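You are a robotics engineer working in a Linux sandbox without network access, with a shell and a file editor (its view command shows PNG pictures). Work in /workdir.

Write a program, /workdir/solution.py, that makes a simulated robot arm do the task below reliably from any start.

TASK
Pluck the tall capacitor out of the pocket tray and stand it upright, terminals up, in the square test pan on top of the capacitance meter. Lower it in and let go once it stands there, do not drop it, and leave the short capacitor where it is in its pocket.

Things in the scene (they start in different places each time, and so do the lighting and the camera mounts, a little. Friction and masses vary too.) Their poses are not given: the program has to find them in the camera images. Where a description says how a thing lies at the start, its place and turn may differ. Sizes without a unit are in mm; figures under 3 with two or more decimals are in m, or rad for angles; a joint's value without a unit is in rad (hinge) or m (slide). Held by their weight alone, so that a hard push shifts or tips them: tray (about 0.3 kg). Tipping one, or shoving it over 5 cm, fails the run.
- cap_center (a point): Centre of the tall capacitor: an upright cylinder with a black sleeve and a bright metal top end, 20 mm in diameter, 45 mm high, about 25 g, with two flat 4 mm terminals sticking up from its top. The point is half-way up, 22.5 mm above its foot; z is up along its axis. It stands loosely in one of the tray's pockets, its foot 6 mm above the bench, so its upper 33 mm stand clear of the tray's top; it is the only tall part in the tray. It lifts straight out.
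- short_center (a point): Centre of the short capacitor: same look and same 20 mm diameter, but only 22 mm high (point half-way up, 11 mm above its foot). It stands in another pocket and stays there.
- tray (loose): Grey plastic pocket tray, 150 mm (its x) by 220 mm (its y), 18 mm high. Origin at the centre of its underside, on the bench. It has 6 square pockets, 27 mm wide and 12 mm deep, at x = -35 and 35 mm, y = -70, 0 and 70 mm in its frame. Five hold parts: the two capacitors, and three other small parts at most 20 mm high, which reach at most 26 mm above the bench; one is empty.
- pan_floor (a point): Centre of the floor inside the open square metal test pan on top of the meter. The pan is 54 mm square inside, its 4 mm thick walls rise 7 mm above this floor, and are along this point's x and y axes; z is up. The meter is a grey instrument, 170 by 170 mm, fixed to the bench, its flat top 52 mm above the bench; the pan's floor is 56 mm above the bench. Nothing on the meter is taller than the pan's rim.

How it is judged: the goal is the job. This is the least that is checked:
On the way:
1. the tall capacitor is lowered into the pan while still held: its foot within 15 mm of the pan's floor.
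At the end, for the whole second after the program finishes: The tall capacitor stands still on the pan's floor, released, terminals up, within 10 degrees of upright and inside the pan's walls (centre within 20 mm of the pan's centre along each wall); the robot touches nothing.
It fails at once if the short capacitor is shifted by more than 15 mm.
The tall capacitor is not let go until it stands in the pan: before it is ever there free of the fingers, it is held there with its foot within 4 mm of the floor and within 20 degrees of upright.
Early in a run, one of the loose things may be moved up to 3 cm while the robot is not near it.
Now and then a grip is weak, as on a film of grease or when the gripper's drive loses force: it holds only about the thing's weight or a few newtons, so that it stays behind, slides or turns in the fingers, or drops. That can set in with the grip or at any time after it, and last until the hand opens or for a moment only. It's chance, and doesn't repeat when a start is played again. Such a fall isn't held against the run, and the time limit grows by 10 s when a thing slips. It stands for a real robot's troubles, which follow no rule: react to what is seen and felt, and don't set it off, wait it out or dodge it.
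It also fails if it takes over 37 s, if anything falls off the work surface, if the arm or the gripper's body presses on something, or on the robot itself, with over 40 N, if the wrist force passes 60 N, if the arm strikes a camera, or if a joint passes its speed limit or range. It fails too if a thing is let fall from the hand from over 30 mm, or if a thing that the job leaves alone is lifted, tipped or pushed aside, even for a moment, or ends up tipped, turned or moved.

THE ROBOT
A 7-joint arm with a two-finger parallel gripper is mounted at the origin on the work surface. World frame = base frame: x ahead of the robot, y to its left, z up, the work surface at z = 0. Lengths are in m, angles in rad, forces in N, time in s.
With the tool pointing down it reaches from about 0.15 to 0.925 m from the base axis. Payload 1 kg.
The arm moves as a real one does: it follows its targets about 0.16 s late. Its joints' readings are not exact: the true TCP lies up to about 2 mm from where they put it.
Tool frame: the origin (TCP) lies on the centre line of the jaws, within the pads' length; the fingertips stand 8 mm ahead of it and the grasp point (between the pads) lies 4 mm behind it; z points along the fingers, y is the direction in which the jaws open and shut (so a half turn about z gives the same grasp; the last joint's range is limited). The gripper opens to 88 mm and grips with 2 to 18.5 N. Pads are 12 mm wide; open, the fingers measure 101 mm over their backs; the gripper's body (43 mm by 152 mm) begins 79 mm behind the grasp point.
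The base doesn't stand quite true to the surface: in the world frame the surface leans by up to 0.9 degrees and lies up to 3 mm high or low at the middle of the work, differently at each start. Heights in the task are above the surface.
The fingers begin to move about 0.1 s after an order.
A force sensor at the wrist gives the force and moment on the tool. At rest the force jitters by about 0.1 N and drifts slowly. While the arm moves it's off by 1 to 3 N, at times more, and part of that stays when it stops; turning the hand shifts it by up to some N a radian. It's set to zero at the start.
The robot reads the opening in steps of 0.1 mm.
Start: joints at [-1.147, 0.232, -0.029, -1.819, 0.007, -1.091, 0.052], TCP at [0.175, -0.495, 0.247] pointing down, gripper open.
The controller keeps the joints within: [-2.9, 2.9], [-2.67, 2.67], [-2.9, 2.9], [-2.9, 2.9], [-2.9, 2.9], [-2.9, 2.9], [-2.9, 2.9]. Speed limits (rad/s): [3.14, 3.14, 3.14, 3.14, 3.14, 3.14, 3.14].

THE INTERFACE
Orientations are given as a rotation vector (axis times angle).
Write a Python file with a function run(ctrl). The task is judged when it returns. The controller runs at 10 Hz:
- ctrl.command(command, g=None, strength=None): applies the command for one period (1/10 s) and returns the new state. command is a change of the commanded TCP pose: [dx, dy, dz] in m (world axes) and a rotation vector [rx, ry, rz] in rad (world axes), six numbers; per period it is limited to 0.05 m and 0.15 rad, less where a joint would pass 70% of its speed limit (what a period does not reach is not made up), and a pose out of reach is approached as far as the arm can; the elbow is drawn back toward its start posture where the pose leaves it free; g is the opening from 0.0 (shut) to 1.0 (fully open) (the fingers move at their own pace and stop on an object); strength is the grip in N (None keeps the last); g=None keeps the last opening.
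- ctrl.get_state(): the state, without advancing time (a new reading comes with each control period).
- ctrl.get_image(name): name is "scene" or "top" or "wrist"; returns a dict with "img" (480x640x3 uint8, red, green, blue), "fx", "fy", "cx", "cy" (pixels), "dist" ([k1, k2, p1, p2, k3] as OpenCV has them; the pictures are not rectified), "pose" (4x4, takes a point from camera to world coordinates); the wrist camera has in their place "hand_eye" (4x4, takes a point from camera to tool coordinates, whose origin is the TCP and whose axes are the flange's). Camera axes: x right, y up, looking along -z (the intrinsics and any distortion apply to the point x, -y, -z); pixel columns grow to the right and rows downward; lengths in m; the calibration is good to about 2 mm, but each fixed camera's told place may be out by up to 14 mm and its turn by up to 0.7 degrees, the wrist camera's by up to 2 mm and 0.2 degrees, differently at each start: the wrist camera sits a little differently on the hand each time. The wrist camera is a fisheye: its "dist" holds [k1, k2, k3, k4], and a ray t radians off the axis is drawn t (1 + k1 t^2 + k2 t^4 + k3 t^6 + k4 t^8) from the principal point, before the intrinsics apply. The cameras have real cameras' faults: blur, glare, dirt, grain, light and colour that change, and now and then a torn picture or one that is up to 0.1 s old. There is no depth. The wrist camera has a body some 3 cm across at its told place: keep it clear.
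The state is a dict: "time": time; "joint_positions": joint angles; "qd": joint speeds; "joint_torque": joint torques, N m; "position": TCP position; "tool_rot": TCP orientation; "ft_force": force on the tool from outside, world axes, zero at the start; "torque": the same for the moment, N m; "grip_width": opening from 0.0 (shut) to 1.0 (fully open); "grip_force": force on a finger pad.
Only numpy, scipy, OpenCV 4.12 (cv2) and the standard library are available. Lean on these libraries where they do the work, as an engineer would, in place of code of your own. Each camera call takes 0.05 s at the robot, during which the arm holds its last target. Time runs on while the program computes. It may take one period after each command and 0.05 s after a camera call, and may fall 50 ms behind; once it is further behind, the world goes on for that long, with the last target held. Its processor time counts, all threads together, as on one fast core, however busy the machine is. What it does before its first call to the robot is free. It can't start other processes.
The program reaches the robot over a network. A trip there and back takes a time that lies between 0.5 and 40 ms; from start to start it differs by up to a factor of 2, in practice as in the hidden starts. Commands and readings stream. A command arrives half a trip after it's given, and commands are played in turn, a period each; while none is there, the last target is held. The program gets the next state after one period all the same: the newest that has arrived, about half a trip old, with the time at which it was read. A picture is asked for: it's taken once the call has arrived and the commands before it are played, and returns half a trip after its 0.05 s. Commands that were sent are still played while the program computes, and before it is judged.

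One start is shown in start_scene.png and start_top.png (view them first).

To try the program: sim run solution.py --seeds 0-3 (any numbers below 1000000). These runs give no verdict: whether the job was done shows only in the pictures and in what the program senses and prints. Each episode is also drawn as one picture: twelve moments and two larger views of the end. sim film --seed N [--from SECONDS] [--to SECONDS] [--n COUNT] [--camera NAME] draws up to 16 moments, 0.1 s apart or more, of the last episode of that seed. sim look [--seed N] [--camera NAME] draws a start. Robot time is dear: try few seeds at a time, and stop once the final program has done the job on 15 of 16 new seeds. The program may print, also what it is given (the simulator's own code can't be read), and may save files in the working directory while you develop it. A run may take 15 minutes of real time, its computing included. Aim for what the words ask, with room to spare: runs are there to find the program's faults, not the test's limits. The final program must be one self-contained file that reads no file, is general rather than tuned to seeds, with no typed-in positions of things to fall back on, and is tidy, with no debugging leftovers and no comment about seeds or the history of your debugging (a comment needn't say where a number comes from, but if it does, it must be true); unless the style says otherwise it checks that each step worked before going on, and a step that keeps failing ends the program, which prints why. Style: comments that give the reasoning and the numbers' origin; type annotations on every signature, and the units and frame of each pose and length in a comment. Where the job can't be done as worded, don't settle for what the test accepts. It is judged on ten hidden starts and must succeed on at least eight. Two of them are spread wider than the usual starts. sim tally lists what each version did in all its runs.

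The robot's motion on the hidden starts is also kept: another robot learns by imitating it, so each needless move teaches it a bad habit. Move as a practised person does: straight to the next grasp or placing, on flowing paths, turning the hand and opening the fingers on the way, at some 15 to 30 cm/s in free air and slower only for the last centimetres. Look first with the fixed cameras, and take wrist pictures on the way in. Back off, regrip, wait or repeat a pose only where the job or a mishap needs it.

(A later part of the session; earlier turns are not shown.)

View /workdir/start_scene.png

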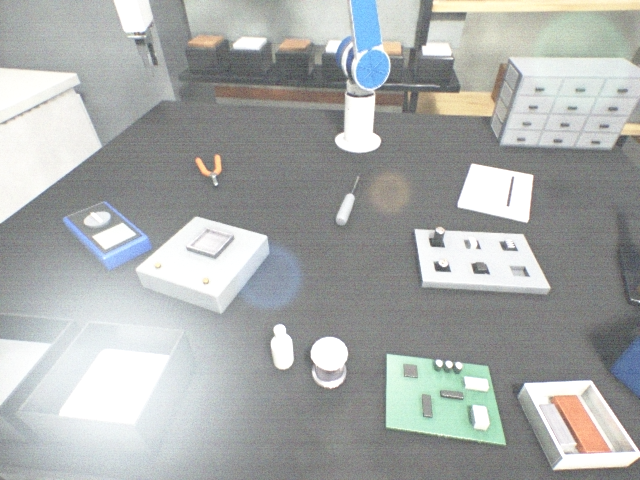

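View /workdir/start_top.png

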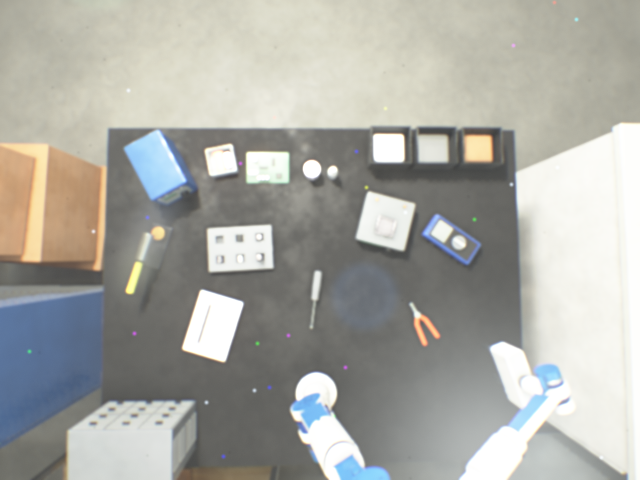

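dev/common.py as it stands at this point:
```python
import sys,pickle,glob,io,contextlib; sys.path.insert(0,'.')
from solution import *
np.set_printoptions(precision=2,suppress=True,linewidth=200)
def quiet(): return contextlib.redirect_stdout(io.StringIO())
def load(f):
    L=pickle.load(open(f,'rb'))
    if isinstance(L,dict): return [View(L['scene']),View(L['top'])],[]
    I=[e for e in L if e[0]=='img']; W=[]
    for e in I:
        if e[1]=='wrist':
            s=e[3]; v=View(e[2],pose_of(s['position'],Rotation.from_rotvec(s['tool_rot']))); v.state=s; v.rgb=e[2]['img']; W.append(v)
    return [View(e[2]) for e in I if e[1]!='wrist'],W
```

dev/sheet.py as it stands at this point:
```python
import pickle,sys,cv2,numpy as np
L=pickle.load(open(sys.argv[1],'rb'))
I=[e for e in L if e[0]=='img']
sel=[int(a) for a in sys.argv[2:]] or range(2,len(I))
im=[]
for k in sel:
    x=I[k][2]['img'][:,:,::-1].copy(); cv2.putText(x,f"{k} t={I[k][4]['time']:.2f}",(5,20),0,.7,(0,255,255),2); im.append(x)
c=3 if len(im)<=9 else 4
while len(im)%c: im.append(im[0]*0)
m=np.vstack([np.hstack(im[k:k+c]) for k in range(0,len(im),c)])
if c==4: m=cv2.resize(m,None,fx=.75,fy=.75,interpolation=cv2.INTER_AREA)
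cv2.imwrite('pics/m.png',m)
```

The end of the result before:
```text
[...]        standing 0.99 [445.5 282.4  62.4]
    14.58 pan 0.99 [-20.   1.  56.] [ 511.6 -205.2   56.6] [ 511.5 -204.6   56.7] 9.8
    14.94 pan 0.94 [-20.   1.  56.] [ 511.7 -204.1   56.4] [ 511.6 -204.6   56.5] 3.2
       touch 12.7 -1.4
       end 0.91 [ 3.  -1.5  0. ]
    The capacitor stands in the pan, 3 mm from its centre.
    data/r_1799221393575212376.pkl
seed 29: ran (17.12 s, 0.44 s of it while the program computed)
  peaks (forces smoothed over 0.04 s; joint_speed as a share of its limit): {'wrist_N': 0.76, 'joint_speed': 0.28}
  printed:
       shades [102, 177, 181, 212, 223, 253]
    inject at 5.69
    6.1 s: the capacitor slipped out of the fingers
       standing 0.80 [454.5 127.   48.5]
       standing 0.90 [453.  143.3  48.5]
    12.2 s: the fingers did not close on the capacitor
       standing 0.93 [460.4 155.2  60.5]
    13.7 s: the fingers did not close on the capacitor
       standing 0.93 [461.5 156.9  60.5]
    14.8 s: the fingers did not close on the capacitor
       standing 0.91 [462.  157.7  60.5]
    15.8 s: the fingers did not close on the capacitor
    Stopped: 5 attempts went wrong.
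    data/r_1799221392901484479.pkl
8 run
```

```bash
cd /workdir; cat > dev/t4.py <<'E'
from common import *
F,W=load('data/r_1799221362639372121.pkl')
with quiet(): tr=survey(F[:2],TRAY,np.pi)
print(tr[:3,3])
for v in W[:9]:
    t=locate(v,TRAY,tr)
    if t is not None: print([ (round(s,2),into(t@pose_of(p),m[:3,3])[:2]*1e3) for p in POCKETS for m,s in [match(v,DISC,t@pose_of(p+CAP_LENGTH*UP),.0045,.0005)] if s>.4])
E
python3 dev/t4.py; python3 dev/sheet.py data/r_1799221362639372121.pkl 0 2 3 4 5 8; cp pics/m.png pics/m1.png
python3 - <<'E'
import pickle,cv2,numpy as np
t=[]
for f,k in (('344815229045',-2),('365217629652',7),('347952080118',-2),('366334221640',-2),('377960445091',7),('392901484479',7)):
    I=[e for e in pickle.load(open(f'data/r_1799221{f}.pkl','rb')) if e[0]=='img']
    t.append((255*(I[k][2]['img']/255)**.6).astype(np.uint8))
cv2.imwrite('pics/m.png',np.vstack([np.hstack(t[:3]),np.hstack(t[3:])])[:,:,::-1])
E
```

View /workdir/pics/m1.png

View /workdir/pics/m.png

```text
[ 0.52 -0.27  0.  ]
   locate 0.90 0.69 [ 517.2 -286.4   -2.6] [-1.3 -0.8]
[(0.96, array([ 2.5, -2.5])), (0.58, array([-1., -2.])), (0.55, array([-2.5, -4. ]))]
   locate 0.88 0.74 [ 516.5 -285.8   -0.7] [-0.3 -0.4]
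[(0.94, array([4.5, 3. ])), (0.5, array([ 3. , -3.5])), (0.63, array([-4.5,  3.5])), (0.61, array([-3. , -4.5]))]
   locate 0.88 0.82 [ 516.9 -285.3   -2.6] [ 0.6 -1.1]
[(0.58, array([-1.,  1.])), (0.53, array([-2. , -0.5]))]
   locate 0.88 0.75 [ 517.3 -285.1   -3.2] [-0.  -1.1]
[(0.52, array([-0.5,  1.5])), (0.53, array([1. , 2.5]))]
   locate 0.87 0.74 [ 517.3 -285.3   -4.1] [-0.2 -1. ]
[(0.6, array([-0.5,  1. ])), (0.52, array([1. , 2.5]))]
   locate 0.87 0.75 [ 517.3 -285.5   -4.8] [-0.3 -0.9]
[(0.56, array([-0.5,  1. ])), (0.47, array([1.5, 2.5]))]
   locate 0.85 0.73 [ 517.1 -285.4   -4.9] [-0.4 -0.9]
[(0.6, array([-0.5,  1. ])), (0.49, array([1.5, 2.5]))]
   locate 0.86 0.70 [ 517.2 -285.5   -4.6] [-0.4 -0.9]
[(0.62, array([-1.,  1.])), (0.51, array([1.5, 2.5]))]
   locate 0.85 0.81 [ 517.6 -285.4   -5.3] [-0.8 -0.7]
[(0.51, array([0. , 1.5])), (0.45, array([1.5, 2.5]))]
```

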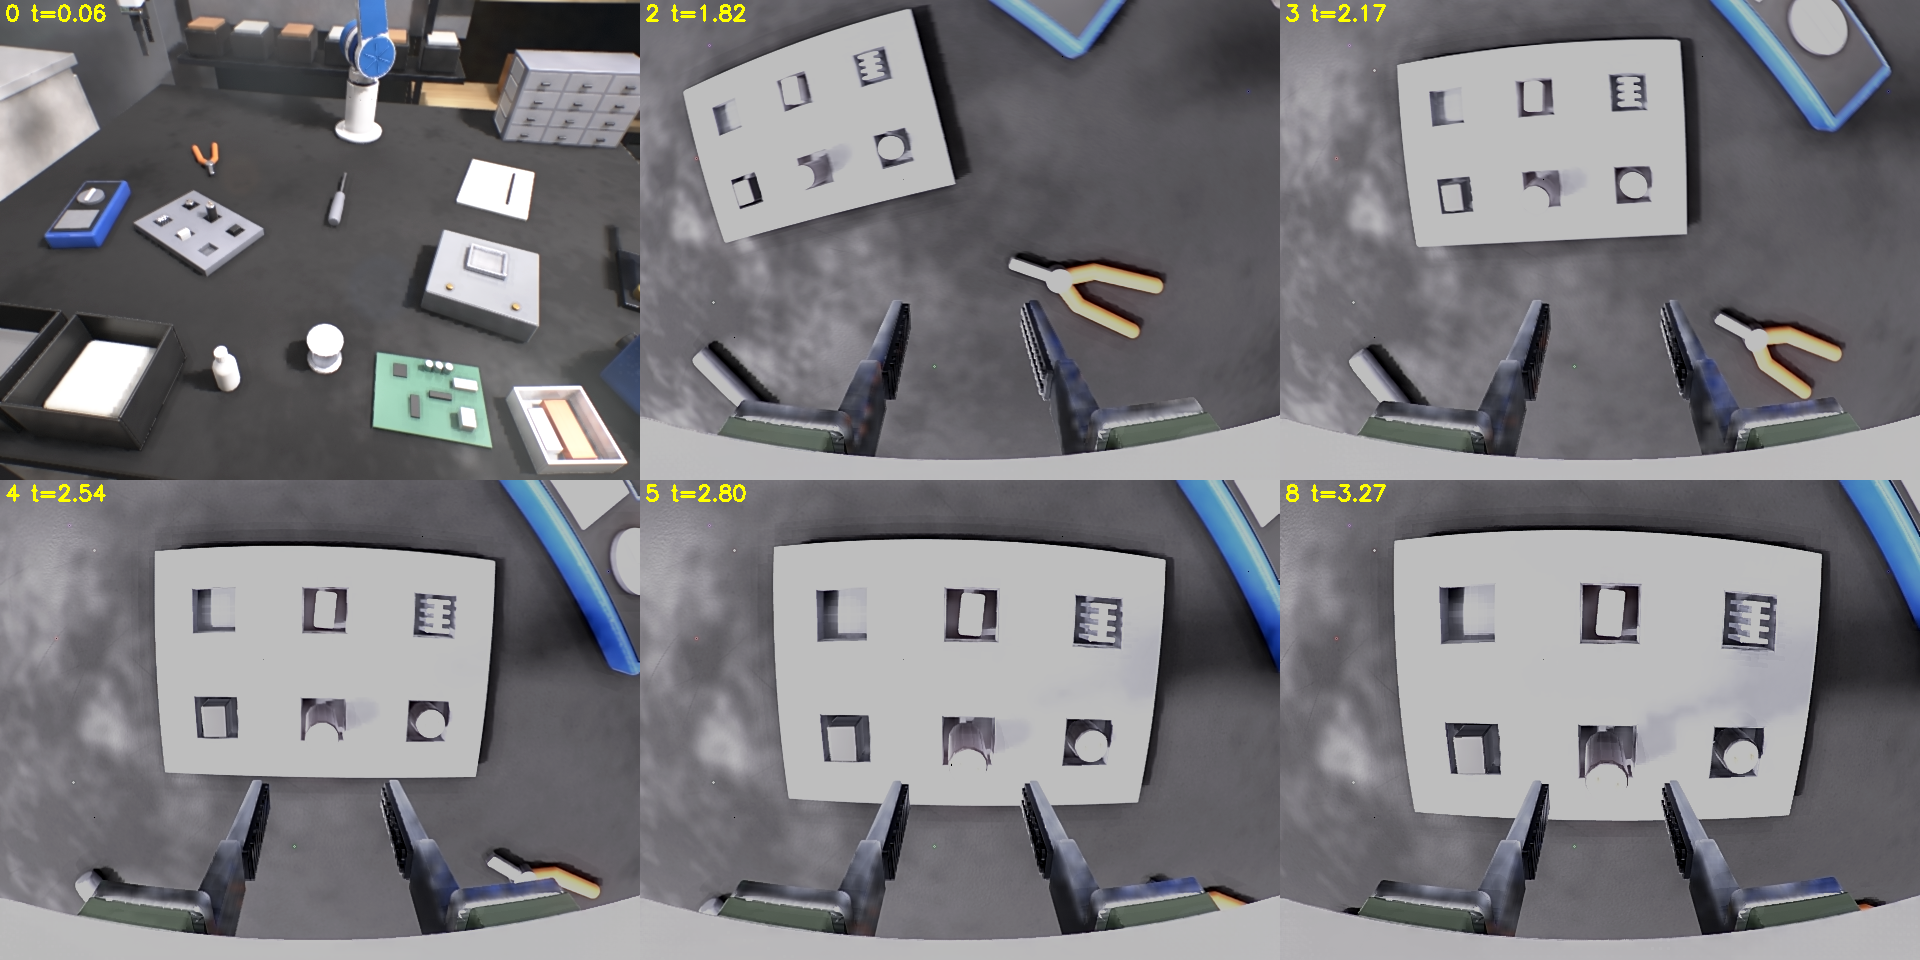

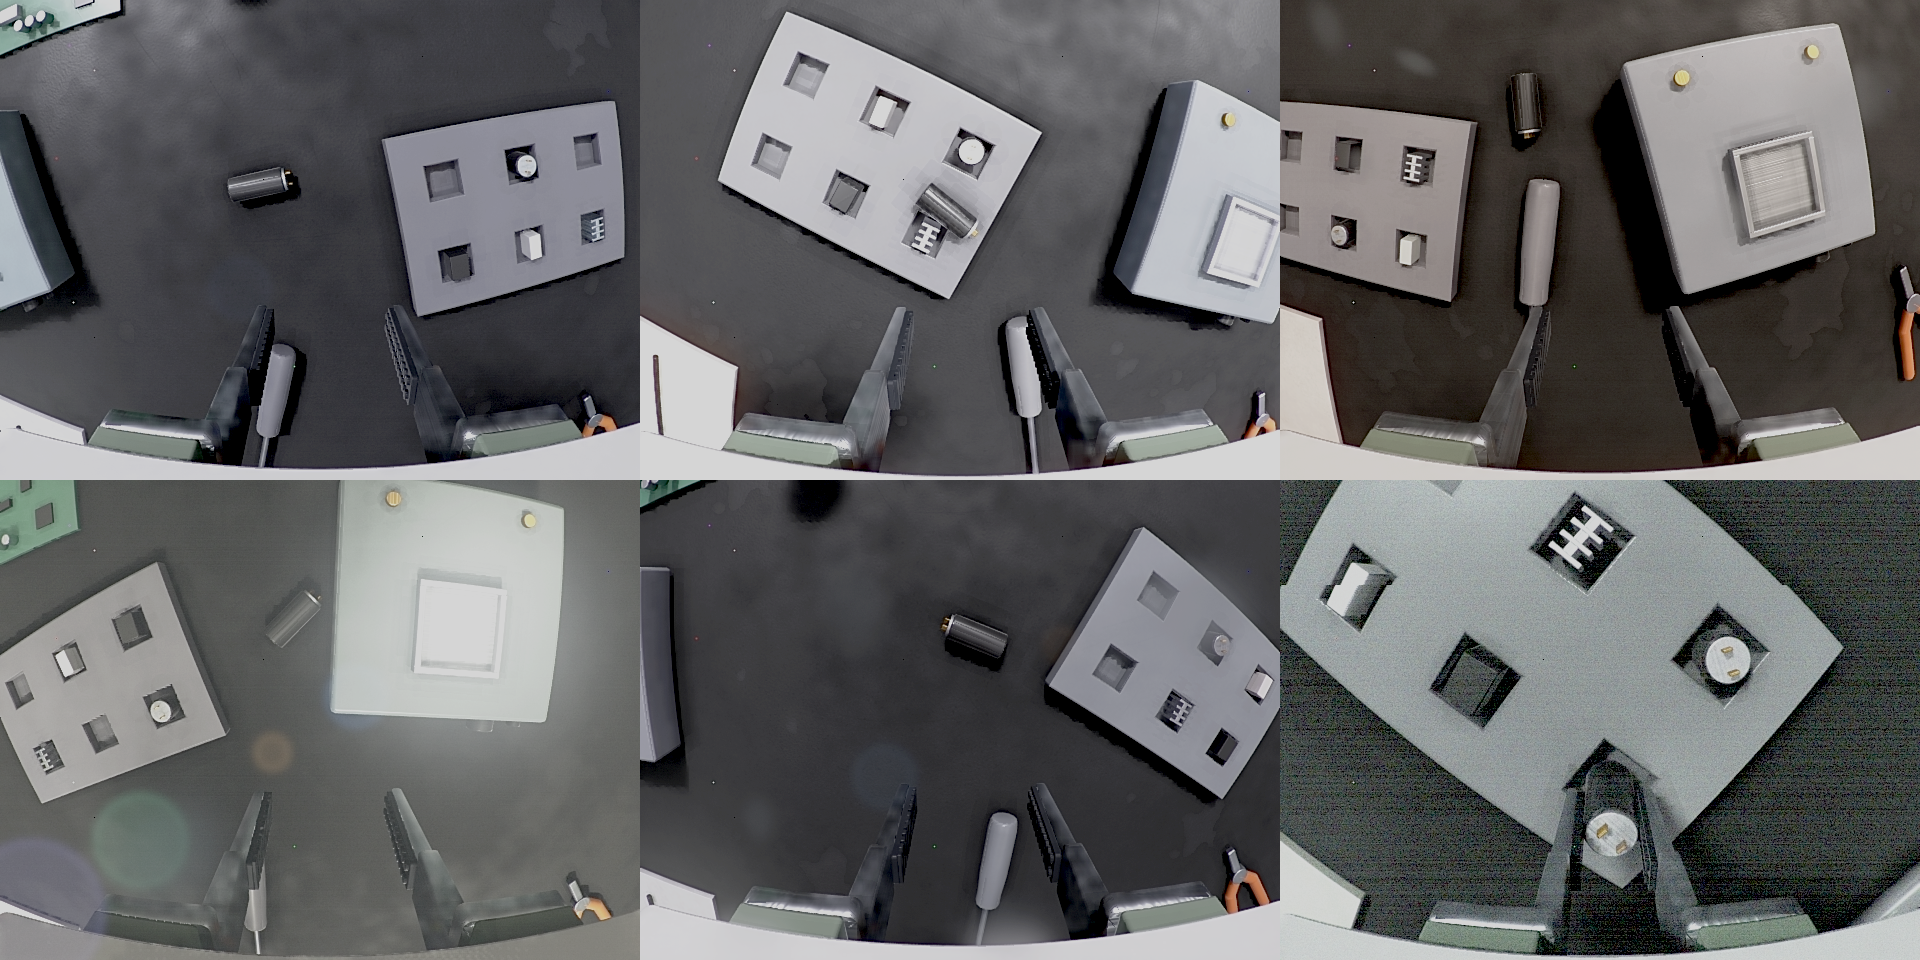

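```bash
cd /workdir; cat > dev/t5.py <<'E'
from common import *
def mt(view,guess,reach,o): return match(view,o,guess,reach,.0005,np.array([bearing(into(guess,view.eye))]))
for span in (1.0,1.2):
  O=Outline.of_arc(DISC_RADIUS,span*np.pi); pos=[];neg=[]
  for f in sorted(glob.glob('data/[rp]*_*.pkl')):
    F,W=load(f)
    if not W: continue
    with quiet(): tr=survey(F[:2],TRAY,np.pi)
    seen,_=match(F[0],TRAY,tr,.03,.002,np.radians(np.arange(-4,5))); k=np.argmin([sleeve_shade(F[0],out_of(seen,p)) for p in POCKETS])
    for v in W:
        if v.state['grip_width']<.45: break
        with quiet(): t=locate(v,TRAY,tr)
        if t is None: continue
        for i,p in enumerate(POCKETS):
            g=t@pose_of(p+CAP_LENGTH*UP); e=into(g,v.eye); sl=np.degrees(np.arctan2(norm(e[:2]),e[2]))
            if not 16<sl<30: continue
            a=mt(v,g,.0045,O)[1]; b=mt(v,t@pose_of(p+.022*UP),.0045,O)[1]
            (pos if i==k else neg).append((a,b,sl,f[-10:-4],v.state['time']))
  pos.sort();neg.sort(reverse=True)
  fm=lambda L:'\n'.join(f'  {a:.2f} {b:.2f} {s:.0f} {f} {t:.1f}' for a,b,s,f,t in L)
  print(span,len(pos),len(neg));print(fm(pos[:10]));print('neg');print(fm(neg[:14])); print('min pos diff');print(fm(sorted(pos,key=lambda x:x[0]-x[1])[:6]));print('neg passing');print(fm([n for n in neg if n[0]>.7 and n[0]>n[1]][:12]))
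E
python3 dev/t5.py
```

```bash
cd /workdir; cat > dev/t6.py <<'E'
from common import *
import time
def dbl(v): return np.stack([v[...,0]**2-v[...,1]**2,2*v[...,0]*v[...,1]],-1)
def line(x0,x1,y0,y1,n):
    k=int(max(abs(x1-x0),abs(y1-y0))/.001); return np.c_[np.linspace(x0,x1,k),np.linspace(y0,y1,k),np.zeros(k)],np.tile(n,(k,1))
L,R=.021,.0098
parts=[line(-L,L,y,y,(0,1,0)) for y in(-R,-.004,.004,R)]+[line(x,x,-.008,.008,(1,0,0)) for x in(-.0225,.0225)]*2+[line(s*.029,s*.041,y,y,(1,0,0)) for s in(-1,1) for y in(-R,R)]
P=np.vstack([p for p,_ in parts]);N=np.vstack([n for _,n in parts]).astype(float)
def tmpl(yaw,cell):
    turn=about_z(yaw).as_matrix()[:2];half=int(.043/cell)+2
    c,r=(np.round(P@turn.T/cell).astype(int)+half).T
    T=np.zeros((2*half+1,2*half+1,2),np.float32);np.add.at(T,(r,c),dbl(N@turn.T)/len(r));return T
S=[('1799221344815229045',-1,0),('1799221365217629652',5,.018),('1799221347952080118',-1,0),('1799221366334221640',-1,0),('1799221377960445091',5,0),('1799221392901484479',6,0),('1799220687631190097',-1,0),('1799220687285590353',-1,0)]
ims=[]
for f,k,z in S:
    F,W=load(f'data/r_{f}.pkl');v=W[k]
    cell=.0012;half=np.array([100,150]);base=pose_of(np.r_[v.tool[:2,3]+.04*v.tool[:2,0],z+.01],about_z(bearing(v.tool[:,0])))
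    t=time.process_time()
    yaws=np.radians(np.arange(0,180,7.5));Ts=[tmpl(y,cell) for y in yaws];m=len(Ts[0])//2
    plan=v.plan(base,half+m,cell);g=cv2.GaussianBlur(16*np.sqrt(plan),(0,0),.8)
    sl=np.dstack([cv2.Sobel(g,cv2.CV_32F,dx,1-dx,scale=1/8) for dx in(1,0)]);sl/=np.sqrt((sl**2).sum(2,keepdims=True)+1.5**2)
    sc=np.array([cv2.matchTemplate(dbl(sl),T,cv2.TM_CCORR) for T in Ts]);b=sc.max(0);a=sc.argmax(0)
    im=cv2.cvtColor(cv2.resize(np.clip(g[m:-m,m:-m],0,255).astype(np.uint8),None,fx=2,fy=2),cv2.COLOR_GRAY2BGR);out=[]
    for i in range(3):
        r,c=np.unravel_index(b.argmax(),b.shape);s=b[r,c];y=yaws[a[r,c]];b[max(r-20,0):r+20,max(c-20,0):c+20]=0;out.append(round(float(s),2))
        cv2.polylines(im,[cv2.boxPoints(((2.*c,2.*r),(75,33),np.degrees(y))).astype(int)],True,(0,255,0) if i==0 else (0,0,255));cv2.putText(im,f'{s:.2f}',(2*c+20,2*r),0,.5,(0,255,255))
    print(f,out,time.process_time()-t);ims.append(im)
cv2.imwrite('pics/m.png',np.vstack([np.hstack(ims[:4]),np.hstack(ims[4:])]))
E
python3 dev/t6.py
```

View /workdir/pics/m.png

```text
1.0 82 278
  0.84 0.47 25 372121 9.0
  0.85 0.52 19 372121 6.5
  0.88 0.35 23 372121 8.6
  0.89 0.47 24 372121 3.1
  0.89 0.52 22 372121 2.7
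  0.89 0.48 22 372121 3.8
  0.90 0.52 18 372121 4.2
  0.92 0.40 26 372121 6.2
  0.94 0.19 30 155482 1.9
  0.95 0.43 28 372121 4.7
neg
  0.99 0.99 17 539423 2.5
  0.98 0.99 18 596534 2.9
  0.97 0.99 17 903851 4.5
  0.88 0.99 19 903851 5.4
  0.81 0.19 30 484479 3.1
  0.81 0.83 22 019472 4.3
  0.77 0.99 21 539423 2.0
  0.76 0.99 19 903851 4.9
  0.75 1.00 17 484479 3.8
  0.75 0.85 19 903851 4.9
  0.75 0.79 17 579046 4.2
  0.73 0.77 20 135163 3.1
  0.72 0.77 28 019472 5.1
  0.71 0.84 18 229045 2.4
min pos diff
  0.99 0.99 24 229045 2.0
  0.99 0.99 17 135163 3.4
  0.99 0.98 17 212376 3.5
  1.00 0.99 17 579046 4.1
  0.99 0.99 16 590353 2.7
  0.99 0.99 18 155482 3.5
neg passing
  0.81 0.19 30 484479 3.1
1.2 82 278
  0.73 0.40 25 372121 9.0
  0.75 0.46 19 372121 6.5
  0.75 0.31 23 372121 8.6
  0.80 0.46 18 372121 4.2
  0.82 0.45 22 372121 3.8
  0.83 0.39 22 372121 2.7
  0.86 0.47 24 372121 6.9
  0.87 0.34 24 372121 3.1
  0.88 0.36 26 372121 6.2
  0.88 0.54 29 372121 7.2
neg
  0.99 0.99 17 539423 2.5
  0.98 0.99 18 596534 2.9
  0.96 0.99 17 903851 4.5
  0.86 0.99 19 903851 5.4
  0.77 0.99 21 539423 2.0
  0.76 0.99 19 903851 4.9
  0.75 1.00 17 484479 3.8
  0.72 0.72 20 135163 3.1
  0.71 0.84 17 462880 4.0
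  0.70 0.77 22 019472 4.3
  0.70 0.17 30 484479 3.1
  0.69 0.73 16 372121 6.9
  0.68 0.99 16 155482 3.5
  0.67 0.80 18 229045 2.4
min pos diff
  0.99 0.98 17 135163 3.4
  0.98 0.97 24 229045 2.0
  0.99 0.98 16 590353 2.7
  0.99 0.98 17 212376 3.5
  1.00 0.98 16 019472 5.9
  0.99 0.98 17 579046 4.1
neg passing
```

```text
1799221344815229045 [0.62, 0.31, 0.3] 0.2873990639999999
1799221365217629652 [0.77, 0.36, 0.35] 0.27802887900000006
1799221347952080118 [0.59, 0.56, 0.5] 0.2805699100000003
1799221366334221640 [0.58, 0.35, 0.34] 0.25453044700000005
1799221377960445091 [0.63, 0.36, 0.32] 0.25096028299999995
1799221392901484479 [0.61, 0.49, 0.46] 0.2510958719999996
1799220687631190097 [0.54, 0.43, 0.42] 0.2788794170000002
1799220687285590353 [0.55, 0.47, 0.45] 0.24867033100000002
```

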